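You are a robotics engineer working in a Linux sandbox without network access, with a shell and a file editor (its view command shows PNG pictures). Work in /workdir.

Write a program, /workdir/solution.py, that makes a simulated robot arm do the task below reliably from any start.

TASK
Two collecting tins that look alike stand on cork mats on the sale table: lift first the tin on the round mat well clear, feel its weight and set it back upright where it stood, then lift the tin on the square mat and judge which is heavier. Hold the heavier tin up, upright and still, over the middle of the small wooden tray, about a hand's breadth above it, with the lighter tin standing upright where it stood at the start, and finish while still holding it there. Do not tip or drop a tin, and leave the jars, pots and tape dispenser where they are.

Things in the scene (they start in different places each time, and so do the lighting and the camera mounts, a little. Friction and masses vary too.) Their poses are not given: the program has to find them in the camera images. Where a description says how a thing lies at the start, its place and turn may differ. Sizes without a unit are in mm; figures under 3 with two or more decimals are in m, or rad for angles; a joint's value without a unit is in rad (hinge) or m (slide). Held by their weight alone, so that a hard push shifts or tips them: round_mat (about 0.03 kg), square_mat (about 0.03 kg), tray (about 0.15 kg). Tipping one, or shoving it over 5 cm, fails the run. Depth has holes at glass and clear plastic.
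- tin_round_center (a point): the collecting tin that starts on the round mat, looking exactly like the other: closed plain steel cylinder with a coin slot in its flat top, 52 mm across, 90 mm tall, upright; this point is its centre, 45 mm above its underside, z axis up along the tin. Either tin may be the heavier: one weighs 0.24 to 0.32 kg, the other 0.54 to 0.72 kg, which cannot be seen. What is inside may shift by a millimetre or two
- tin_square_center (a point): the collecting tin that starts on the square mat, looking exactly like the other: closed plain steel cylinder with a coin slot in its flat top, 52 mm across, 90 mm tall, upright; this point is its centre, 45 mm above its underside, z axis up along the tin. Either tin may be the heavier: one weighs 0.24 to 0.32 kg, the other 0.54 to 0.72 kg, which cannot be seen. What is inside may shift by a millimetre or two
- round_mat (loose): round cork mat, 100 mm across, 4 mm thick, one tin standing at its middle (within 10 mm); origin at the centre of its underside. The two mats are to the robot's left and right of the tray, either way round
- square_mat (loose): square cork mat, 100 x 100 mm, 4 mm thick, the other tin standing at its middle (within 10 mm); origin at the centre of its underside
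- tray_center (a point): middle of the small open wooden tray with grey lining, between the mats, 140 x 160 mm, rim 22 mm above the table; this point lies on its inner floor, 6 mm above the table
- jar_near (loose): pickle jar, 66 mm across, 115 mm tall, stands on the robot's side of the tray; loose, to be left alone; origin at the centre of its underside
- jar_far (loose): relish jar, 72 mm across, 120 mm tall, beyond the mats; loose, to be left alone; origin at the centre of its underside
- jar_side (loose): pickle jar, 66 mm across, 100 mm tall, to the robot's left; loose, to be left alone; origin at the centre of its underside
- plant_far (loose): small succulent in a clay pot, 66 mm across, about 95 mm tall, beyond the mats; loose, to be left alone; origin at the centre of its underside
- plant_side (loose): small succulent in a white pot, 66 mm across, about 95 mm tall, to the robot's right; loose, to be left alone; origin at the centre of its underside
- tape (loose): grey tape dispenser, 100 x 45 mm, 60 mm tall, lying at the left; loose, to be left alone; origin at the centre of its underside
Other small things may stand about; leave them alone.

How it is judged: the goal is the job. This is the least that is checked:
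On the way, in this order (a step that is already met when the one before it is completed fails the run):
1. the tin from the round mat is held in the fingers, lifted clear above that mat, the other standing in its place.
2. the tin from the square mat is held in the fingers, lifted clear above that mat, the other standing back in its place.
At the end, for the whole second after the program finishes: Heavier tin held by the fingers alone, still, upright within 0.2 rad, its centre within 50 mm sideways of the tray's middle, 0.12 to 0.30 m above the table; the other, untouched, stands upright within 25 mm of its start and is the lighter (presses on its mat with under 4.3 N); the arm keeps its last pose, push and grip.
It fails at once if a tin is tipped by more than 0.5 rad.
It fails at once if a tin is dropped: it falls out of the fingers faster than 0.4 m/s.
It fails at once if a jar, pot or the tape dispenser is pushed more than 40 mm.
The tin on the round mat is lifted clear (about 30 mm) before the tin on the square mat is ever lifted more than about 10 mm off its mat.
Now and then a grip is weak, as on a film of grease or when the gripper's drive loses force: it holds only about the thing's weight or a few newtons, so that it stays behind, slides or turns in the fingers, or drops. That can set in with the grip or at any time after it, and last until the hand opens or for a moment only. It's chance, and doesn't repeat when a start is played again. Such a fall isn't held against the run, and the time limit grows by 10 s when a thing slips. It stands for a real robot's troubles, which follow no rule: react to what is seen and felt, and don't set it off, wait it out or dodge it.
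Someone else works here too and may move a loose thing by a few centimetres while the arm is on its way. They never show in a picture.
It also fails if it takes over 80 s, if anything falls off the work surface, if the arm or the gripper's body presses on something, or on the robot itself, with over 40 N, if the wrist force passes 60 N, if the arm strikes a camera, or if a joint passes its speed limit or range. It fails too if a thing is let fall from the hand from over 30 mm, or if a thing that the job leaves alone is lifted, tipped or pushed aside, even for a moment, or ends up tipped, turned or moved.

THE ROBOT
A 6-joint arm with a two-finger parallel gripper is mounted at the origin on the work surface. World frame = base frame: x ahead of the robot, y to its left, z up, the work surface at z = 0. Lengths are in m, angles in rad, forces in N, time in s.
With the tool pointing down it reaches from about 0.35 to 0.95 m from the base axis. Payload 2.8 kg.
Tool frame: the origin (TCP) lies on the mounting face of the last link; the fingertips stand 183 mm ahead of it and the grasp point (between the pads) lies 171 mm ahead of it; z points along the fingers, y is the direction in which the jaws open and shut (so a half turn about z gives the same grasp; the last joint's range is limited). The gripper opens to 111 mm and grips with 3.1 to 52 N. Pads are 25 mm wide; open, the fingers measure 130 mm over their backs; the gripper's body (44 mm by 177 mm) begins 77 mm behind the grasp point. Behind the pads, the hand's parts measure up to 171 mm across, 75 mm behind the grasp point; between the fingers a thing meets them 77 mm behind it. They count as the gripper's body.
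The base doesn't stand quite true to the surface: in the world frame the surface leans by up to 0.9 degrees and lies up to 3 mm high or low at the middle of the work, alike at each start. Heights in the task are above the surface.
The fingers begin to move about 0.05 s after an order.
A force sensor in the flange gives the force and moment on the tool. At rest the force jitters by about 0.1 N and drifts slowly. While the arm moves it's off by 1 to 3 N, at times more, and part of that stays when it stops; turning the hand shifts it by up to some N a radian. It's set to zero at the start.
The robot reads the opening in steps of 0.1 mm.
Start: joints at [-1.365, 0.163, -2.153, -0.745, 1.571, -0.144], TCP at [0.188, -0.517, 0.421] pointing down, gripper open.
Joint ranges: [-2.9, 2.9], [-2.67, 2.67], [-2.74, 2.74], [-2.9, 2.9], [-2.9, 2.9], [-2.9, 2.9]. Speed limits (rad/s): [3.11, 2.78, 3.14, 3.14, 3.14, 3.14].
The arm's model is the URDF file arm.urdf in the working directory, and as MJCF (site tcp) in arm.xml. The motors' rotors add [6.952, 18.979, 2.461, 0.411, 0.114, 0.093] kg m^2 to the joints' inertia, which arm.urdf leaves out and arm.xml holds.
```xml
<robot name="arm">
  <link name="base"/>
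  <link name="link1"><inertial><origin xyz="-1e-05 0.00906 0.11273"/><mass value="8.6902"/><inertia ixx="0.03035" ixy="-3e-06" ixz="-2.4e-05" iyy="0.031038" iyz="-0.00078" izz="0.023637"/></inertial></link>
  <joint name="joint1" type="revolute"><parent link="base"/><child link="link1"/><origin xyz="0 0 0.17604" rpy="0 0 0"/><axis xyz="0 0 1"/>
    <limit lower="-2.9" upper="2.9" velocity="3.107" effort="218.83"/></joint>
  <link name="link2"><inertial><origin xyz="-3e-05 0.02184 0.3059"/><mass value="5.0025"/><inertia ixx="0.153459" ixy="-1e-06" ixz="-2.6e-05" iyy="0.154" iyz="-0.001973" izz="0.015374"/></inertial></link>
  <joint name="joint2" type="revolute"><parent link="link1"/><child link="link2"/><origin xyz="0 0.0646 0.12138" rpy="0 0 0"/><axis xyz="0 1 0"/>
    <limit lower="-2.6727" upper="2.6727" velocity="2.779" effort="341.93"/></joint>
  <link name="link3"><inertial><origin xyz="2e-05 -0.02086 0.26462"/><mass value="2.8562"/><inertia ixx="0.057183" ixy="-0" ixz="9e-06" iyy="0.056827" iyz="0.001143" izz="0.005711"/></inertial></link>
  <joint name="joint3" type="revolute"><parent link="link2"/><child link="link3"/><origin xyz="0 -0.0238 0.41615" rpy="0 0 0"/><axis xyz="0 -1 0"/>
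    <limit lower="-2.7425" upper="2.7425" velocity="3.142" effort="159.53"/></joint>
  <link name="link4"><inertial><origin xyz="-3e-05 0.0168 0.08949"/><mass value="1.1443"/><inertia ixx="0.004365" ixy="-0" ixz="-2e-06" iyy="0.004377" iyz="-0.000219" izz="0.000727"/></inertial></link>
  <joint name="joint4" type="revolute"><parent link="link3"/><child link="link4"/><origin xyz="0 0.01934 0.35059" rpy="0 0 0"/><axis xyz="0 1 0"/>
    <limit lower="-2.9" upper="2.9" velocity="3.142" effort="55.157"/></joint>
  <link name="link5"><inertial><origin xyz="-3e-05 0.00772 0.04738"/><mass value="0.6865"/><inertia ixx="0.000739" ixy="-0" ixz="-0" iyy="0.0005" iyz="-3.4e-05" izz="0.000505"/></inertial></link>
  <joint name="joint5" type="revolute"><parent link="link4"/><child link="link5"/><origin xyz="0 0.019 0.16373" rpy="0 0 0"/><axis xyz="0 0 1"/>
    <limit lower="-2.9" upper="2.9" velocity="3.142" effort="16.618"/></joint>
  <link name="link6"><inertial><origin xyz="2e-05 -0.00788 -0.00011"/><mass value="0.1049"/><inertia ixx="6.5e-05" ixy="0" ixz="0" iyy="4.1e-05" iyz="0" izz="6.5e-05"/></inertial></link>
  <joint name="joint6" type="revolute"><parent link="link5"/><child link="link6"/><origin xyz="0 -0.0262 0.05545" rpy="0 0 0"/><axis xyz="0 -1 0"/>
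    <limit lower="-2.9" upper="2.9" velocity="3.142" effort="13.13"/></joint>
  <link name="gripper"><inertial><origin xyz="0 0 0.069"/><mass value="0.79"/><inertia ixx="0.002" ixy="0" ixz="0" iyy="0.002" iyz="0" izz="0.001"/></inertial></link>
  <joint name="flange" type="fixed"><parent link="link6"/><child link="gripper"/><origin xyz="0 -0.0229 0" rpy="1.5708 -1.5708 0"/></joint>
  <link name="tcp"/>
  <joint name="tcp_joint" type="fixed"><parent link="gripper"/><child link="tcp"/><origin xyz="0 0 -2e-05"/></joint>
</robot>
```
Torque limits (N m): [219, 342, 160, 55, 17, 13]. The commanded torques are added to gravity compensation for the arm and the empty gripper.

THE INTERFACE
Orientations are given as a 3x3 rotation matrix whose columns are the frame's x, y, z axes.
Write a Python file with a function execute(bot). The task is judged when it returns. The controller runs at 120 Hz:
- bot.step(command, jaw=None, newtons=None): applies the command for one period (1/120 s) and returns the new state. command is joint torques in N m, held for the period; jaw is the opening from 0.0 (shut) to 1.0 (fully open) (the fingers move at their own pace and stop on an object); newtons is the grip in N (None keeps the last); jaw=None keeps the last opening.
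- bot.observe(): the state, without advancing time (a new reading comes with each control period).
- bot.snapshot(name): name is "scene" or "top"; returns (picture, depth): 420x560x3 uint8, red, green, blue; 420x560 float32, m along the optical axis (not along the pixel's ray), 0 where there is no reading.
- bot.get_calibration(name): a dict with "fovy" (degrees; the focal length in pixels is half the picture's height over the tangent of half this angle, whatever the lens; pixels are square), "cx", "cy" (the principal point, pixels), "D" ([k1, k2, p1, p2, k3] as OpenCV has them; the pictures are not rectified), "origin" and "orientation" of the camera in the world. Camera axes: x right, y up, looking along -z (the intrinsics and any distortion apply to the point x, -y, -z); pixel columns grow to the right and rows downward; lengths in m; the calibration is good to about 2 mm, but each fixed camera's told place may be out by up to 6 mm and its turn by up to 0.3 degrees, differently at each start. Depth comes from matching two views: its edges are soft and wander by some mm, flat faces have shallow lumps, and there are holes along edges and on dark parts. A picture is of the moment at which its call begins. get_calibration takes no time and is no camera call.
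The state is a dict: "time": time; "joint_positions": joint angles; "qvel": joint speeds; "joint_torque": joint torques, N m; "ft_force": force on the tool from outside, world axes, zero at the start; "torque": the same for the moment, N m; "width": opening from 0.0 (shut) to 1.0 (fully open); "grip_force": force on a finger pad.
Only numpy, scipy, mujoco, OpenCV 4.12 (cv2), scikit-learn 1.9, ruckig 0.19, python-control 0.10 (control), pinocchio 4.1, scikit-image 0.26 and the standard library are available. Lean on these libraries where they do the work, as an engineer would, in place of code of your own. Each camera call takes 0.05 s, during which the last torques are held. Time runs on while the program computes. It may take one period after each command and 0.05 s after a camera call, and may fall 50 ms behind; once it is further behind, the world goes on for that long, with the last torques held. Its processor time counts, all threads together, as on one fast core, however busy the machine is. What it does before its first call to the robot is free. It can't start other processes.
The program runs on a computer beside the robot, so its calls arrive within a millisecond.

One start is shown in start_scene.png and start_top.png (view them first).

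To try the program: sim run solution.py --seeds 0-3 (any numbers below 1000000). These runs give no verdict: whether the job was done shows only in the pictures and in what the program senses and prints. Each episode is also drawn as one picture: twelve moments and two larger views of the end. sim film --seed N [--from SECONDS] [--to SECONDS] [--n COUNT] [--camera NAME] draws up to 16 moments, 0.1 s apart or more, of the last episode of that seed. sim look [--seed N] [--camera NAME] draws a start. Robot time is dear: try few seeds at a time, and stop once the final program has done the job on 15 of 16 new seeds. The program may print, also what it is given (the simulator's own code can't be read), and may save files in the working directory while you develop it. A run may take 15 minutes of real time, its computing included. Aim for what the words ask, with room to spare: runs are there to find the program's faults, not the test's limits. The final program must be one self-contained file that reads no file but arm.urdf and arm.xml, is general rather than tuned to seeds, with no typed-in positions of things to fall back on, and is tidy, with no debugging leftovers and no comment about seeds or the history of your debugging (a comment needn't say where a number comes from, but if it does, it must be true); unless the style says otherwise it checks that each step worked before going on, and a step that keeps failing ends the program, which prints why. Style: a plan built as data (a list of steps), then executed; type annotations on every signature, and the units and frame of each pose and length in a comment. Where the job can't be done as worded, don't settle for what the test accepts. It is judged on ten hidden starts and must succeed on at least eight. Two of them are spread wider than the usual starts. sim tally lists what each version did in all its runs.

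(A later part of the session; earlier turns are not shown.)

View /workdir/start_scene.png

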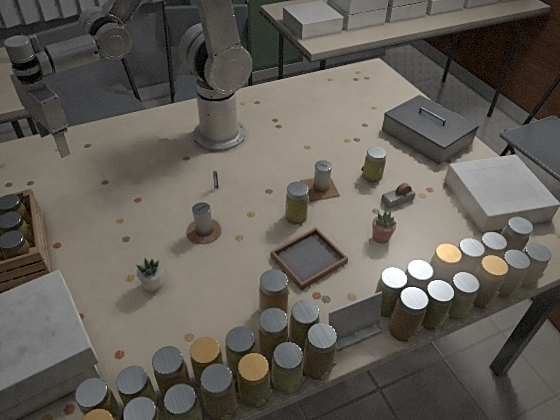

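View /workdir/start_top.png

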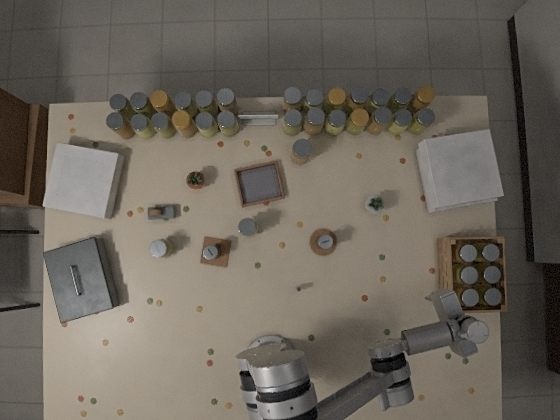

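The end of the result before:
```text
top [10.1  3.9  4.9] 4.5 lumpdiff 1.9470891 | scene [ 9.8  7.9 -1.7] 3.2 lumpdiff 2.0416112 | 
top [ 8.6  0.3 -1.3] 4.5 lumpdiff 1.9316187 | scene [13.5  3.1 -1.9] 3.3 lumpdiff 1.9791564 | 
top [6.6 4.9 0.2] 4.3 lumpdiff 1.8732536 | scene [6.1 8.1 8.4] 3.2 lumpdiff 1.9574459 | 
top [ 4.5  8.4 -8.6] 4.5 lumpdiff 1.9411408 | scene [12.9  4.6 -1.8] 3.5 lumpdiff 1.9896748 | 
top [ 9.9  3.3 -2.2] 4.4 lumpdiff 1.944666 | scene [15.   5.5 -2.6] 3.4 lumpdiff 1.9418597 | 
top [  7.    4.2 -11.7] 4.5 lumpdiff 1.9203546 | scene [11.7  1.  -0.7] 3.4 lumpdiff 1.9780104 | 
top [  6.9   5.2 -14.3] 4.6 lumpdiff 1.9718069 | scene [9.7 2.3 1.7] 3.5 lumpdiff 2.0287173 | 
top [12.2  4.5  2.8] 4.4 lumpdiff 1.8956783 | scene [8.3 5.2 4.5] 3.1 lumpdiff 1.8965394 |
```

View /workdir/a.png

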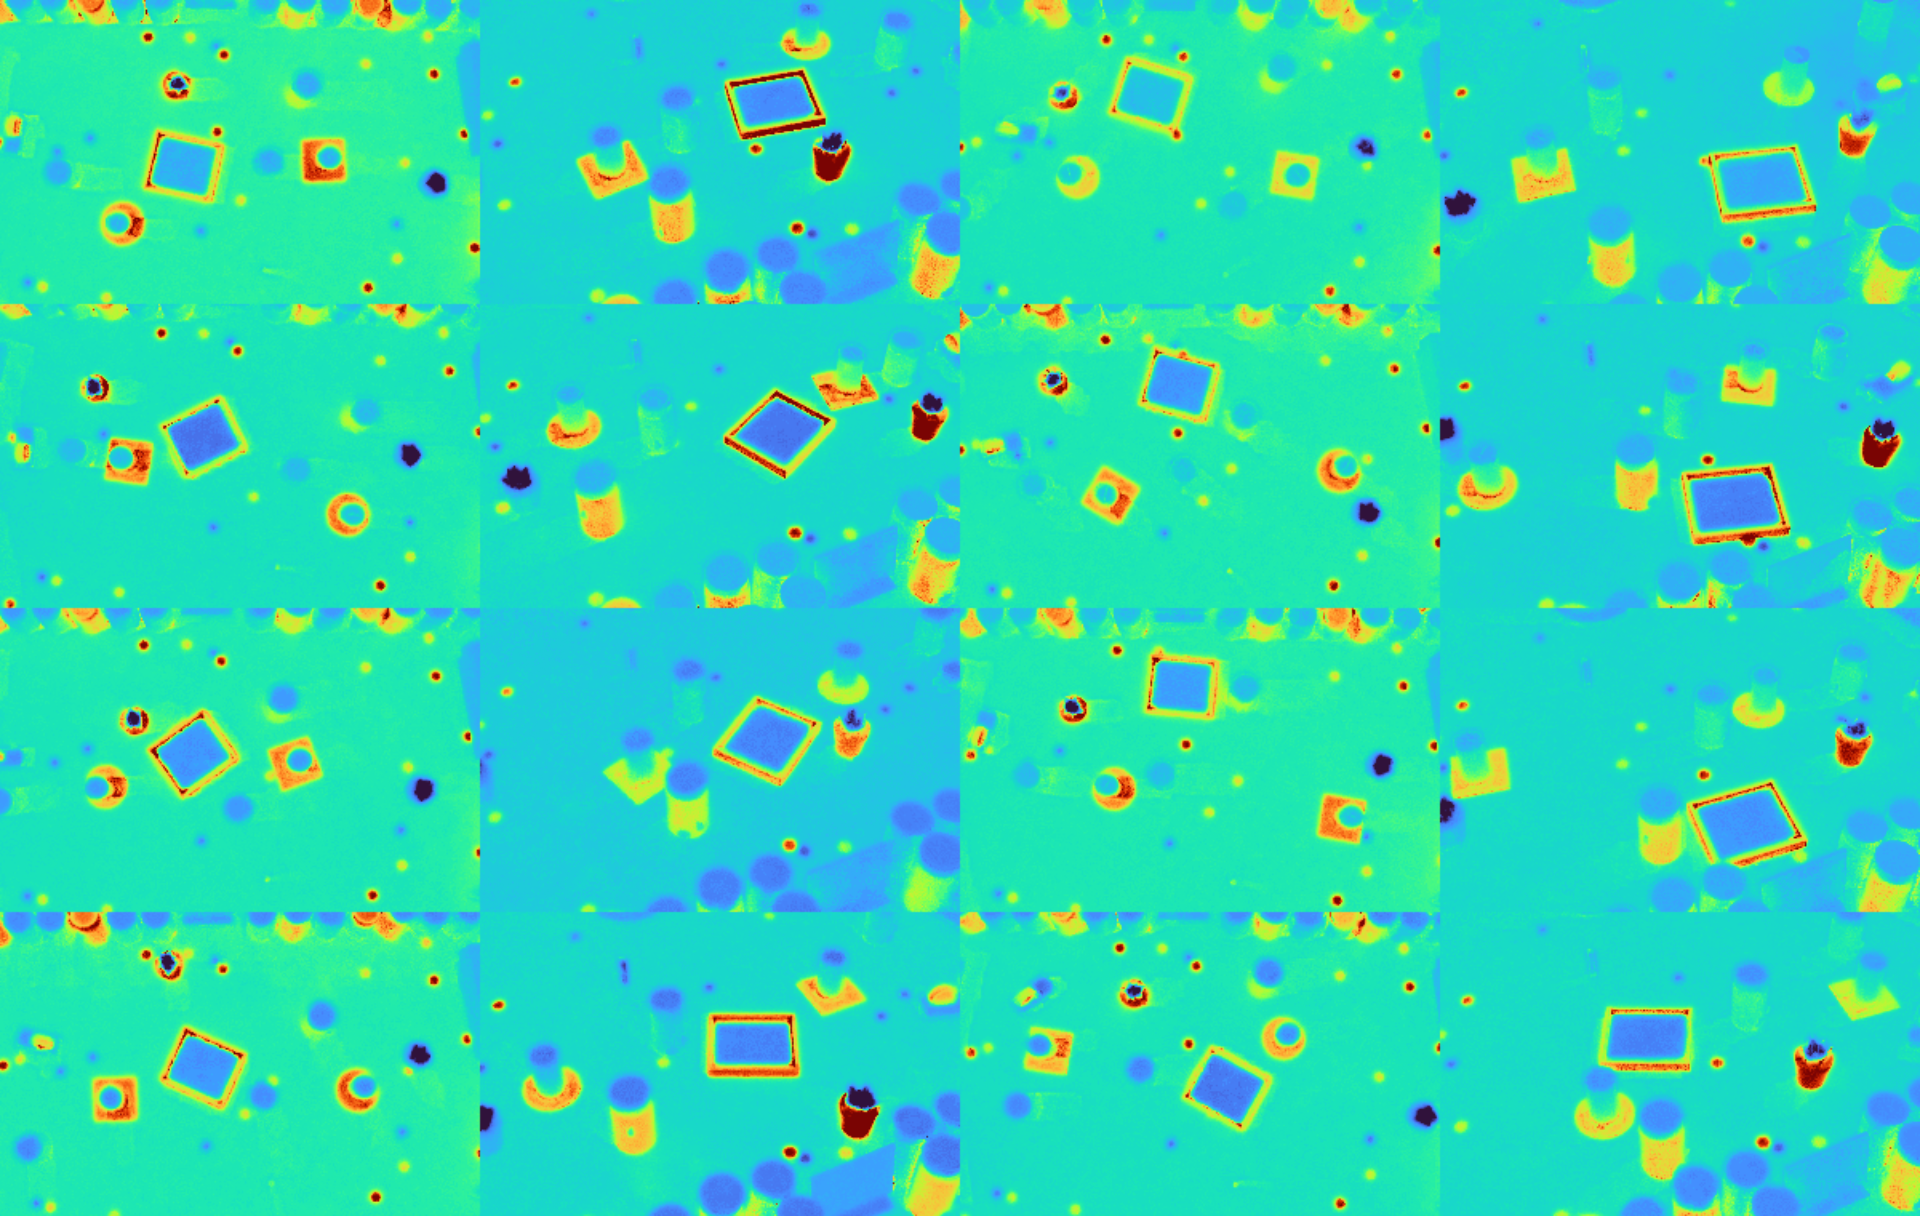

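```bash
cd /workdir; cat > head.py <<'E'
"""Weigh two collecting tins by hand and hold the heavier one over the tray.

Units are m, rad, s and N. Positions are in the world (= robot base) frame
unless a comment says otherwise; a "height" is measured above the table top.
The hand always points straight down, so a pose is [x, y, z, yaw]: the grasp
point between the pads, and the bearing of the line along which the jaws close.
"""
from __future__ import annotations

from collections import deque
from dataclasses import dataclass, field
from typing import Any, Callable

import cv2
import mujoco
import numpy as np
from ruckig import InputParameter, Ruckig, Trajectory
from scipy import ndimage
from scipy.spatial.transform import Rotation

Array = np.ndarray

# Sizes of the things, m.
TIN_RADIUS = 0.026
TIN_HEIGHT = 0.090
MAT_HALF = 0.050
MAT_THICKNESS = 0.004
TRAY_HALF = (0.070, 0.080)
TRAY_RIM = 0.022
CLUTTER_HEIGHT = 0.120  # the tallest jar
REACH = (0.30, 0.95)  # m from the base axis: the ring in which things are looked for


class StepFailed(Exception):
    """A step did not do what it should; the message says why."""


E
cat > vision.py <<'E'
# ---------------------------------------------------------------- seeing

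def grid(half: float, pitch: float) -> Array:
    """Square grid of xy offsets about zero, m; shape (n, n, 2), first axis along x."""
    n = round(half / pitch)
    ticks = np.arange(-n, n + 1) * pitch
    return np.stack(np.meshgrid(ticks, ticks, indexing="ij"), axis=-1)


def bearing(angle: float | Array) -> Array:
    """Horizontal unit vector(s) at the given angle(s) from +x, rad."""
    return np.stack([np.cos(angle), np.sin(angle)], axis=-1)


def in_reach(xy: Array) -> Array:
    """Which places (xy, m) lie ahead of the robot and within its reach."""
    radius = np.hypot(xy[..., 0], xy[..., 1])
    return (xy[..., 0] > 0.5 * radius) & (radius > REACH[0]) & (radius < REACH[1])


class Camera:
    """A fixed camera and the table plane as that camera sees it."""

    def __init__(self, calibration: dict[str, Any], depth: Array) -> None:
        rows, cols = depth.shape
        self.focal = rows / 2 / np.tan(np.radians(calibration["fovy"]) / 2)  # pixels
        self.centre = np.array([calibration["cx"], calibration["cy"]])  # pixels
        self.lens = np.asarray(calibration["D"], float)
        self.origin = np.asarray(calibration["origin"], float)  # m, world
        self.axes = np.asarray(calibration["orientation"]) * [1, -1, -1]  # OpenCV camera axes in the world
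        matrix = np.array([[self.focal, 0, self.centre[0]], [0, self.focal, self.centre[1]], [0, 0, 1]])
        self.pixels = np.mgrid[0:rows:2, 0:cols:2].reshape(2, -1)  # (row, column) of the point cloud
        flat = cv2.undistortPoints(self.pixels[::-1].T.astype(float)[:, None], matrix, self.lens)[:, 0]
        self.rays = np.c_[flat, np.ones(len(flat))] @ self.axes.T  # world, per m of depth
        self.scale, self.lean, self.middle = self._fit_table(depth)

    def _fit_table(self, depth: Array) -> tuple[float, Array, Array]:
        """Depth scale that puts the table's middle at z = 0, its slope, and that middle (xy, m)."""
        points = (self.origin + self.rays * depth[tuple(self.pixels)][:, None])[::3]
        points = points[in_reach(points) & (np.abs(points[:, 2]) < 0.04)]
        if len(points) < 200:
            raise StepFailed("the table is not in view")
        middle = points[:, :2].mean(axis=0)
        for _ in range(5):
            design = np.c_[points[:, :2] - middle, np.ones(len(points))]
            plane = np.linalg.lstsq(design, points[:, 2], rcond=None)[0]
            error = points[:, 2] - design @ plane
            points = points[np.abs(error) < 2.5 * error.std()]
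        return self.origin[2] / (self.origin[2] - plane[2]), plane[:2], middle

    def table_z(self, xy: Array) -> Array:
        """World z of the table top at xy, m."""
        return (xy - self.middle) @ self.lean

    def project(self, xy: Array, height: float | Array) -> tuple[Array, Array]:
        """Pixels (column, row) and depths (m) of the points at xy and a height above the table (m)."""
        world = np.concatenate([xy, (self.table_z(xy) + height)[..., None]], axis=-1)
        local = (world - self.origin) @ self.axes
        x, y = local[..., 0] / local[..., 2], local[..., 1] / local[..., 2]
        k1, k2, p1, p2, k3 = self.lens
        r2 = x * x + y * y
        radial = 1 + r2 * (k1 + r2 * (k2 + r2 * k3))
        bent = np.stack([x * radial + 2 * p1 * x * y + p2 * (r2 + 2 * x * x),
                         y * radial + 2 * p2 * x * y + p1 * (r2 + 2 * y * y)], axis=-1)
        return self.centre + self.focal * bent, local[..., 2]


def sample(image: Array, pixels: Array, mode: int = cv2.INTER_LINEAR) -> Array:
    """The image's values at a 2-D array of (column, row) positions; zero outside it."""
    return cv2.remap(image, pixels.astype(np.float32), None, mode)


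class View:
    """One picture with its depth."""

    def __init__(self, camera: Camera, picture: Array, depth: Array) -> None:
        self.camera = camera
        self.colour = picture.astype(np.float32) + 1
        self.depth = depth * np.float32(camera.scale)  # m, 0 = no reading
        red, green, blue = cv2.split(self.colour)
        redness = 3 * (red - green) / (red + green + blue)
        cloud = camera.origin + camera.rays * self.depth[tuple(camera.pixels)][:, None]
        cloud[:, 2] -= camera.table_z(cloud[:, :2])
        self.cloud = cloud  # [x, y, height], m
        bare = in_reach(cloud) & (np.abs(cloud[:, 2]) < 0.01)
        # Against the table cloth, cork and wood are positive, steel and the tray's lining negative.
        self.redness = redness - np.median(redness[tuple(camera.pixels[:, bare])])

    def gap(self, xy: Array, height: float | Array) -> Array:
        """How far behind the given points the seen surface lies, m; -inf where there is no reading."""
        pixels, expected = self.camera.project(xy, height)
        seen = sample(self.depth, pixels, cv2.INTER_NEAREST)
        return np.where(seen > 0, seen - expected, -np.inf)

    def brownness(self, xy: Array, height: float) -> Array:
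        """Colour of a level plane: +1 cork or wood, -1 cloth or grey, 0 where it is hidden."""
        redness = sample(self.redness, self.camera.project(xy, height)[0])
        return np.clip((redness - 0.05) / 0.03, -1, 1) * (self.gap(xy, height) > -0.03)


@dataclass
class Sighting:
    """A standing tin as one camera places it."""
    xy: Array  # m, world
    match: float  # share of the tin's surface confirmed by depth, less what contradicts it


def match_tin(view: View, near: Array, spread: float) -> Sighting:
    """Slide a tin-shaped surface over the depth image, up to `spread` (m) from `near` (xy, m)."""
    to_camera = view.camera.origin[:2] - near
    facing = np.arctan2(to_camera[1], to_camera[0])
    slant = np.linalg.norm(to_camera) / view.camera.origin[2]
    disc = grid(TIN_RADIUS, 0.007).reshape(-1, 2)
    lid = disc[np.linalg.norm(disc, axis=1) < 0.85 * TIN_RADIUS]
    # Model points are [x, y, height] from the tin's axis, m. The halo just outside it must be empty.
    surface = [np.c_[lid, np.full(len(lid), TIN_HEIGHT)]]
    halo = [np.c_[1.5 * TIN_RADIUS * bearing(facing + np.linspace(0.5, 1.5, 9) * np.pi), np.full(9, TIN_HEIGHT)]]
    if slant > 0.5:
        for height in np.linspace(0.02, 0.08, 6):
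            surface.append(np.c_[TIN_RADIUS * bearing(facing + np.linspace(-0.9, 0.9, 5)), np.full(5, height)])
    else:
        halo.append(halo[0] * [-1, -1, 1])
    places = near + grid(spread, 0.004).reshape(-1, 2)
    on, off = (view.gap(places[:, None] + part[:, :2], part[:, 2] + MAT_THICKNESS)
               for part in (np.vstack(surface), np.vstack(halo)))
    score = (np.exp(-(on / 0.015) ** 2) - (on > 0.025)).mean(axis=1) - 0.7 * (np.abs(off) < 0.015).mean(axis=1)
    best = score > score.max() - 0.05
    best &= np.linalg.norm(places - places[score.argmax()], axis=1) < 0.012
    return Sighting(places[best].mean(axis=0), float(score.max()))


def fit_outline(view: View, near: Array) -> Array:
    """Refine a tin's place (xy, m) by laying its outline on the picture's edges."""
    to_camera = view.camera.origin[:2] - near
    facing = np.arctan2(to_camera[1], to_camera[0])
    slant = np.linalg.norm(to_camera) / view.camera.origin[2]
    rim = np.linspace(0, 2 * np.pi, 32, endpoint=False)
    angles, heights = [rim], [np.full(32, TIN_HEIGHT)]
    if slant > 0.5:
        angles += [np.repeat([-np.pi / 2, np.pi / 2], 10), np.linspace(-1.2, 1.2, 10)]
        heights += [np.tile(np.linspace(0.01, 0.08, 10), 2), np.zeros(10)]
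    outward, height = bearing(facing + np.concatenate(angles)), np.concatenate(heights) + MAT_THICKNESS
    shown = view.gap((near + 0.7 * TIN_RADIUS * outward)[None], height)[0]
    shown = (shown > -0.045) | np.isinf(shown)
    places = near + grid(0.009, 0.001).reshape(-1, 2)
    inner, outer = (np.log(1 + sample(view.colour, view.camera.project(places[:, None] + radius * outward, height)[0]))
                    for radius in (TIN_RADIUS - 0.002, TIN_RADIUS + 0.002))
    step = outer - inner
    contrast = np.abs(step.mean(axis=-1)) + 2 * np.abs(step[..., 0] - step[..., 2])
    return places[(np.sqrt(contrast) @ shown).argmax()]


def sight_tin(view: View, near: Array, spread: float) -> Sighting | None:
    """The standing tin within `spread` (m) of `near` (xy, m), if this view shows enough of one."""
    rough = match_tin(view, near, spread)
    return Sighting(fit_outline(view, rough.xy), rough.match) if rough.match > 0.35 else None


def box(offsets: Array, angle: float, half: tuple[float, float]) -> Array:
    """Signed distance (m, negative inside) of xy offsets from a rectangle turned by `angle` (rad)."""
    along = np.abs(offsets @ bearing(angle)) - half[0]
    across = np.abs(offsets @ bearing(angle + np.pi / 2)) - half[1]
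    return np.hypot(np.maximum(along, 0), np.maximum(across, 0)) + np.minimum(np.maximum(along, across), 0)


def mat_scores(view: View, tin: Array) -> tuple[float, float]:
    """How well a round and a square mat explain the cork about the tin at `tin` (xy, m); 1 at best."""
    offsets = grid(0.081, 0.003)
    brown = view.brownness(tin + grid(0.102, 0.003), MAT_THICKNESS).astype(np.float32)
    radius = np.linalg.norm(offsets, axis=-1)
    zone = (radius > 0.036) & (radius < 0.078)
    shapes = [radius - MAT_HALF] + [box(offsets, a, (MAT_HALF, MAT_HALF)) for a in np.arange(12) * np.pi / 24]
    scores = [cv2.matchTemplate(brown, (np.clip(-shape / 0.003, -1, 1) * zone).astype(np.float32), cv2.TM_CCORR).max()
              / zone.sum() for shape in shapes]
    return float(scores[0]), float(max(scores[1:]))


def tin_candidates(view: View) -> list[Array]:
    """Places (xy, m) of the separate things of about a tin's height that have cork around them."""
    offsets = grid(0.6, 0.006)
    places = offsets + view.camera.middle
    tall = np.abs(view.gap(places, TIN_HEIGHT + MAT_THICKNESS)) < 0.025
    labels, count = ndimage.label(ndimage.binary_opening(tall & in_reach(places), iterations=2))
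    centres = [places[labels == i + 1].mean(axis=0) for i in range(count)]
    ring = 0.042 * bearing(np.linspace(0, 2 * np.pi, 36, endpoint=False))[None]
    return [xy for xy in centres if (view.brownness(xy + ring, MAT_THICKNESS) > 0).mean() > 0.2]


def match_tray(view: View, near: Array, spread: float) -> tuple[Array, float]:
    """Middle (xy, m) and score (1 at best) of the likeliest brown rim around a grey floor."""
    pitch = 0.004
    offsets, places = grid(0.112, pitch), near + grid(spread + 0.112, pitch)
    brown = view.brownness(places, TRAY_RIM).astype(np.float32)
    grey = np.clip(-sample(view.redness, view.camera.project(places, TRAY_RIM)[0]) / 0.05, -1, 1)
    grey = (grey * (view.gap(places, TRAY_RIM) > -0.03)).astype(np.float32)
    best, best_score = near, -np.inf
    for angle in np.arange(18) * np.pi / 18:
        distance = box(offsets, angle, TRAY_HALF)
        rim, floor = (distance < 0) & (distance > -0.009), distance < -0.025
        score = sum(cv2.matchTemplate(image, (part / part.sum() / 2).astype(np.float32), cv2.TM_CCORR)
                    for image, part in ((brown, rim), (grey, floor)))
        if score.max() > best_score:
            row, col = np.unravel_index(score.argmax(), score.shape)
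            best, best_score = places[row + len(offsets) // 2, col + len(offsets) // 2], float(score.max())
    return best, best_score


E
cat > t1.py <<'E'
import pickle,glob,time,sys
exec(open('head.py').read()+open('vision.py').read())
cv2.setNumThreads(1)
tiles=[]
def T(f,*a):
    t=time.process_time();r=f(*a);tm[f.__name__]=max(tm.get(f.__name__,0),time.process_time()-t);return r
tm={}
for f in sorted(glob.glob('data/g*')):
    d=pickle.load(open(f,'rb'))
    cams={n:T(Camera,d[n+'_cal'],d[n][0][1]) for n in('top','scene')}
    V={n:[T(View,cams[n],*s) for s in d[n]] for n in cams}
    C=T(tin_candidates,V['top'][0]);print(f[-8:],len(C));row=[]
    for c in C:
        print('  cand',c.round(3),'mat',np.round(T(mat_scores,V['top'][0],c),2),np.round(mat_scores(V['scene'][0],c),2))
        for n in cams:
            o=[]
            for v in V[n]:
                r=T(match_tin,v,c,.06);x=T(fit_outline,v,r.xy);o.append('%.2f %s %s'%(r.match,((r.xy-c)*1e3).round(),((x-c)*1e3).round()))
            print('     ',n,' | '.join(o))
            p0=cams[n].project(x,.05)[0].astype(int);im=cv2.resize(d[n][2][0][p0[1]-25:p0[1]+25,p0[0]-25:p0[0]+25,::-1],None,fx=5,fy=5,interpolation=cv2.INTER_CUBIC)
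            for h in(.004,.094):
                for p in cams[n].project(x+.026*bearing(np.linspace(0,6.28,24)),h)[0]: cv2.circle(im,tuple(((p-p0+25.5)*5-.5).round().astype(int).tolist()),1,(0,255,0),-1)
            tiles.append(im)
    a,s=T(match_tray,V['top'][0],cams['top'].middle,.4);b,s2=match_tray(V['scene'][0],a,.08);print('  tray',a.round(3),round(s,2),((b-a)*1e3).round(),round(s2,2))
print(tm)
cv2.imwrite('a.png',np.vstack([np.hstack(tiles[i:i+8]) for i in range(0,32,8)]))
E
OMP_NUM_THREADS=1 OPENBLAS_NUM_THREADS=1 python t1.py
```

View /workdir/a.png

```text
7175.pkl 2
  cand [0.364 0.22 ] mat [0.84 0.73] [0.72 0.62]
      top 0.70 [0. 2.] [0. 4.] | 0.78 [0. 2.] [1. 4.] | 0.75 [0. 4.] [0. 4.]
      scene 0.49 [-4.  8.] [-1.  4.] | 0.48 [-4. 10.] [-1.  4.] | 0.47 [-5.  6.] [-2.  4.]
  cand [ 0.514 -0.241] mat [0.49 0.75] [0.44 0.66]
      top 0.81 [4. 2.] [0. 1.] | 0.86 [0. 2.] [-1.  2.] | 0.78 [0. 2.] [0. 1.]
      scene 0.58 [-4.  3.] [-2.  7.] | 0.55 [-4.  4.] [-1.  7.] | 0.70 [-3.  5.] [-1.  6.]
  tray [0.498 0.085] 0.99 [-4.  4.] 0.97
8561.pkl 2
  cand [ 0.382 -0.266] mat [0.86 0.74] [0.74 0.64]
      top 0.68 [0. 4.] [-1. -1.] | 0.65 [0. 0.] [-1. -1.] | 0.73 [4. 0.] [-1. -2.]
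      scene 0.57 [ 0. -4.] [6. 0.] | 0.53 [ 2. -2.] [6. 0.] | 0.47 [ 1. -2.] [ 6. -0.]
  cand [0.488 0.239] mat [0.5  0.76] [0.49 0.69]
      top 0.90 [0. 0.] [5. 3.] | 0.80 [-2. -2.] [5. 3.] | 0.82 [ 0. -2.] [5. 3.]
      scene 0.67 [9. 4.] [10.  2.] | 0.64 [9. 5.] [10.  2.] | 0.78 [9. 6.] [10.  2.]
  tray [0.548 0.064] 0.96 [12.  4.] 1.0
1455.pkl 2
  cand [0.458 0.27 ] mat [0.84 0.66] [0.73 0.6 ]
      top 0.68 [ 4. -6.] [ 7. -4.] | 0.64 [ 4. -8.] [ 7. -4.] | 0.69 [ 5. -7.] [ 7. -4.]
      scene 0.64 [-7.  1.] [-6.  0.] | 0.61 [-10.   4.] [-6.  0.] | 0.55 [-10.   2.] [-6.  0.]
  cand [ 0.519 -0.173] mat [0.48 0.72] [0.41 0.5 ]
      top 0.83 [-1.  1.] [2. 1.] | 0.83 [-2.  2.] [2. 1.] | 0.75 [ 0. -1.] [2. 1.]
      scene 0.72 [-14.   2.] [-9.  2.] | 0.76 [-12.   4.] [-9.  2.] | 0.77 [-13.   2.] [-9.  2.]
  tray [0.544 0.06 ] 0.98 [-8.  4.] 0.98
5243.pkl 2
  cand [0.443 0.254] mat [0.51 0.76] [0.47 0.66]
      top 0.92 [0. 2.] [4. 0.] | 0.85 [0. 5.] [ 4. -0.] | 0.90 [2. 3.] [4. 0.]
      scene 0.63 [10. -8.] [ 18. -13.] | 0.55 [ 16. -10.] [ 18. -13.] | 0.54 [14. -8.] [ 18. -13.]
  cand [ 0.453 -0.297] mat [0.79 0.67] [0.73 0.63]
      top 0.67 [ 4. -4.] [6. 4.] | 0.71 [ 3. -3.] [ 6. -2.] | 0.84 [4. 0.] [6. 5.]
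      scene 0.55 [ 17. -19.] [ 21. -19.] | 0.61 [ 16. -20.] [ 21. -19.] | 0.65 [ 14. -20.] [ 21. -18.]
  tray [0.514 0.055] 0.98 [ 24. -20.] 0.97
9837.pkl 2
  cand [0.473 0.24 ] mat [0.85 0.66] [0.76 0.58]
      top 0.78 [1. 3.] [ 3. -1.] | 0.87 [ 0. -2.] [ 3. -1.] | 0.73 [2. 2.] [ 3. -1.]
      scene 0.50 [ 7. -2.] [ 8. -1.] | 0.54 [9. 1.] [ 8. -1.] | 0.57 [9. 0.] [ 9. -1.]
  cand [ 0.475 -0.25 ] mat [0.65 0.87] [0.49 0.71]
      top 0.69 [ 3. -8.] [ 2. -8.] | 0.72 [ 4. -8.] [ 2. -8.] | 0.72 [  2. -12.] [ 2. -8.]
      scene 0.71 [ 5. -9.] [ 8. -9.] | 0.75 [ 4. -8.] [ 9. -9.] | 0.68 [ 5. -9.] [ 8. -8.]
  tray [0.658 0.069] 0.87 [12. -4.] 0.83
2470.pkl 3
  cand [0.429 0.164] mat [0.52 0.78] [0.46 0.68]
      top 0.84 [0. 0.] [2. 3.] | 0.91 [-2.  0.] [2. 2.] | 0.83 [-1.  1.] [2. 2.]
      scene 0.54 [ 0. -4.] [ 0. -3.] | 0.57 [-1. -6.] [ 0. -3.] | 0.59 [-2. -2.] [ 0. -3.]
  cand [ 0.477 -0.357] mat [0.76 0.66] [0.69 0.59]
      top 0.64 [1. 3.] [5. 2.] | 0.72 [3. 0.] [5. 2.] | 0.67 [3. 2.] [5. 2.]
      scene 0.67 [ 5. -8.] [ 9. -7.] | 0.56 [ 4. -8.] [ 9. -7.] | 0.67 [ 4. -8.] [ 9. -7.]
  cand [0.823 0.147] mat [0.33 0.25] [0.18 0.14]
      top 0.45 [12. 60.] [18. 51.] | 0.39 [16. 60.] [25. 53.] | 0.53 [16. 60.] [25. 53.]
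      scene 0.46 [ 34. -27.] [ 32. -20.] | 0.50 [ 37. -31.] [ 34. -22.] | 0.48 [ 35. -26.] [ 31. -17.]
  tray [0.681 0.005] 0.95 [ 8. -8.] 0.98
2729.pkl 2
  cand [ 0.405 -0.348] mat [0.54 0.77] [0.45 0.67]
      top 0.76 [4. 0.] [ 1. -2.] | 0.63 [ 2. -4.] [ 1. -2.] | 0.64 [ 1. -1.] [ 1. -2.]
      scene 0.61 [ -6. -10.] [ -4. -12.] | 0.63 [ -3. -11.] [ -5. -12.] | 0.56 [ -5. -11.] [ -4. -12.]
  cand [0.467 0.177] mat [0.84 0.68] [0.64 0.54]
      top 0.71 [0. 4.] [0. 5.] | 0.75 [-2.  4.] [0. 5.] | 0.85 [0. 4.] [0. 5.]
      scene 0.53 [-8.  0.] [-6.  1.] | 0.52 [-8.  2.] [-6.  1.] | 0.57 [-10.   8.] [-5.  1.]
  tray [0.704 0.024] 0.97 [ 0. -4.] 0.95
9572.pkl 2
  cand [0.549 0.332] mat [0.56 0.79] [0.56 0.73]
      top 0.80 [0. 0.] [3. 2.] | 0.74 [0. 4.] [3. 2.] | 0.82 [0. 0.] [3. 2.]
      scene 0.65 [-1.  9.] [-1.  9.] | 0.61 [-4.  8.] [0. 8.] | 0.65 [-5.  8.] [-0.  8.]
  cand [ 0.589 -0.21 ] mat [0.84 0.7 ] [0.65 0.57]
      top 0.79 [ 3. -1.] [2. 2.] | 0.84 [ 0. -2.] [2. 1.] | 0.88 [0. 0.] [2. 1.]
      scene 0.75 [-7.  7.] [-5.  7.] | 0.64 [-9.  5.] [-4.  7.] | 0.77 [-12.   4.] [-4.  7.]
  tray [ 0.473 -0.081] 0.97 [0. 4.] 0.96
{'Camera': 0.015391398, 'View': 0.00964638299999998, 'tin_candidates': 0.006400245000000027, 'mat_scores': 0.007626963000000042, 'match_tin': 0.005043016000000011, 'fit_outline': 0.003524967999999906, 'match_tray': 0.049231252}
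```

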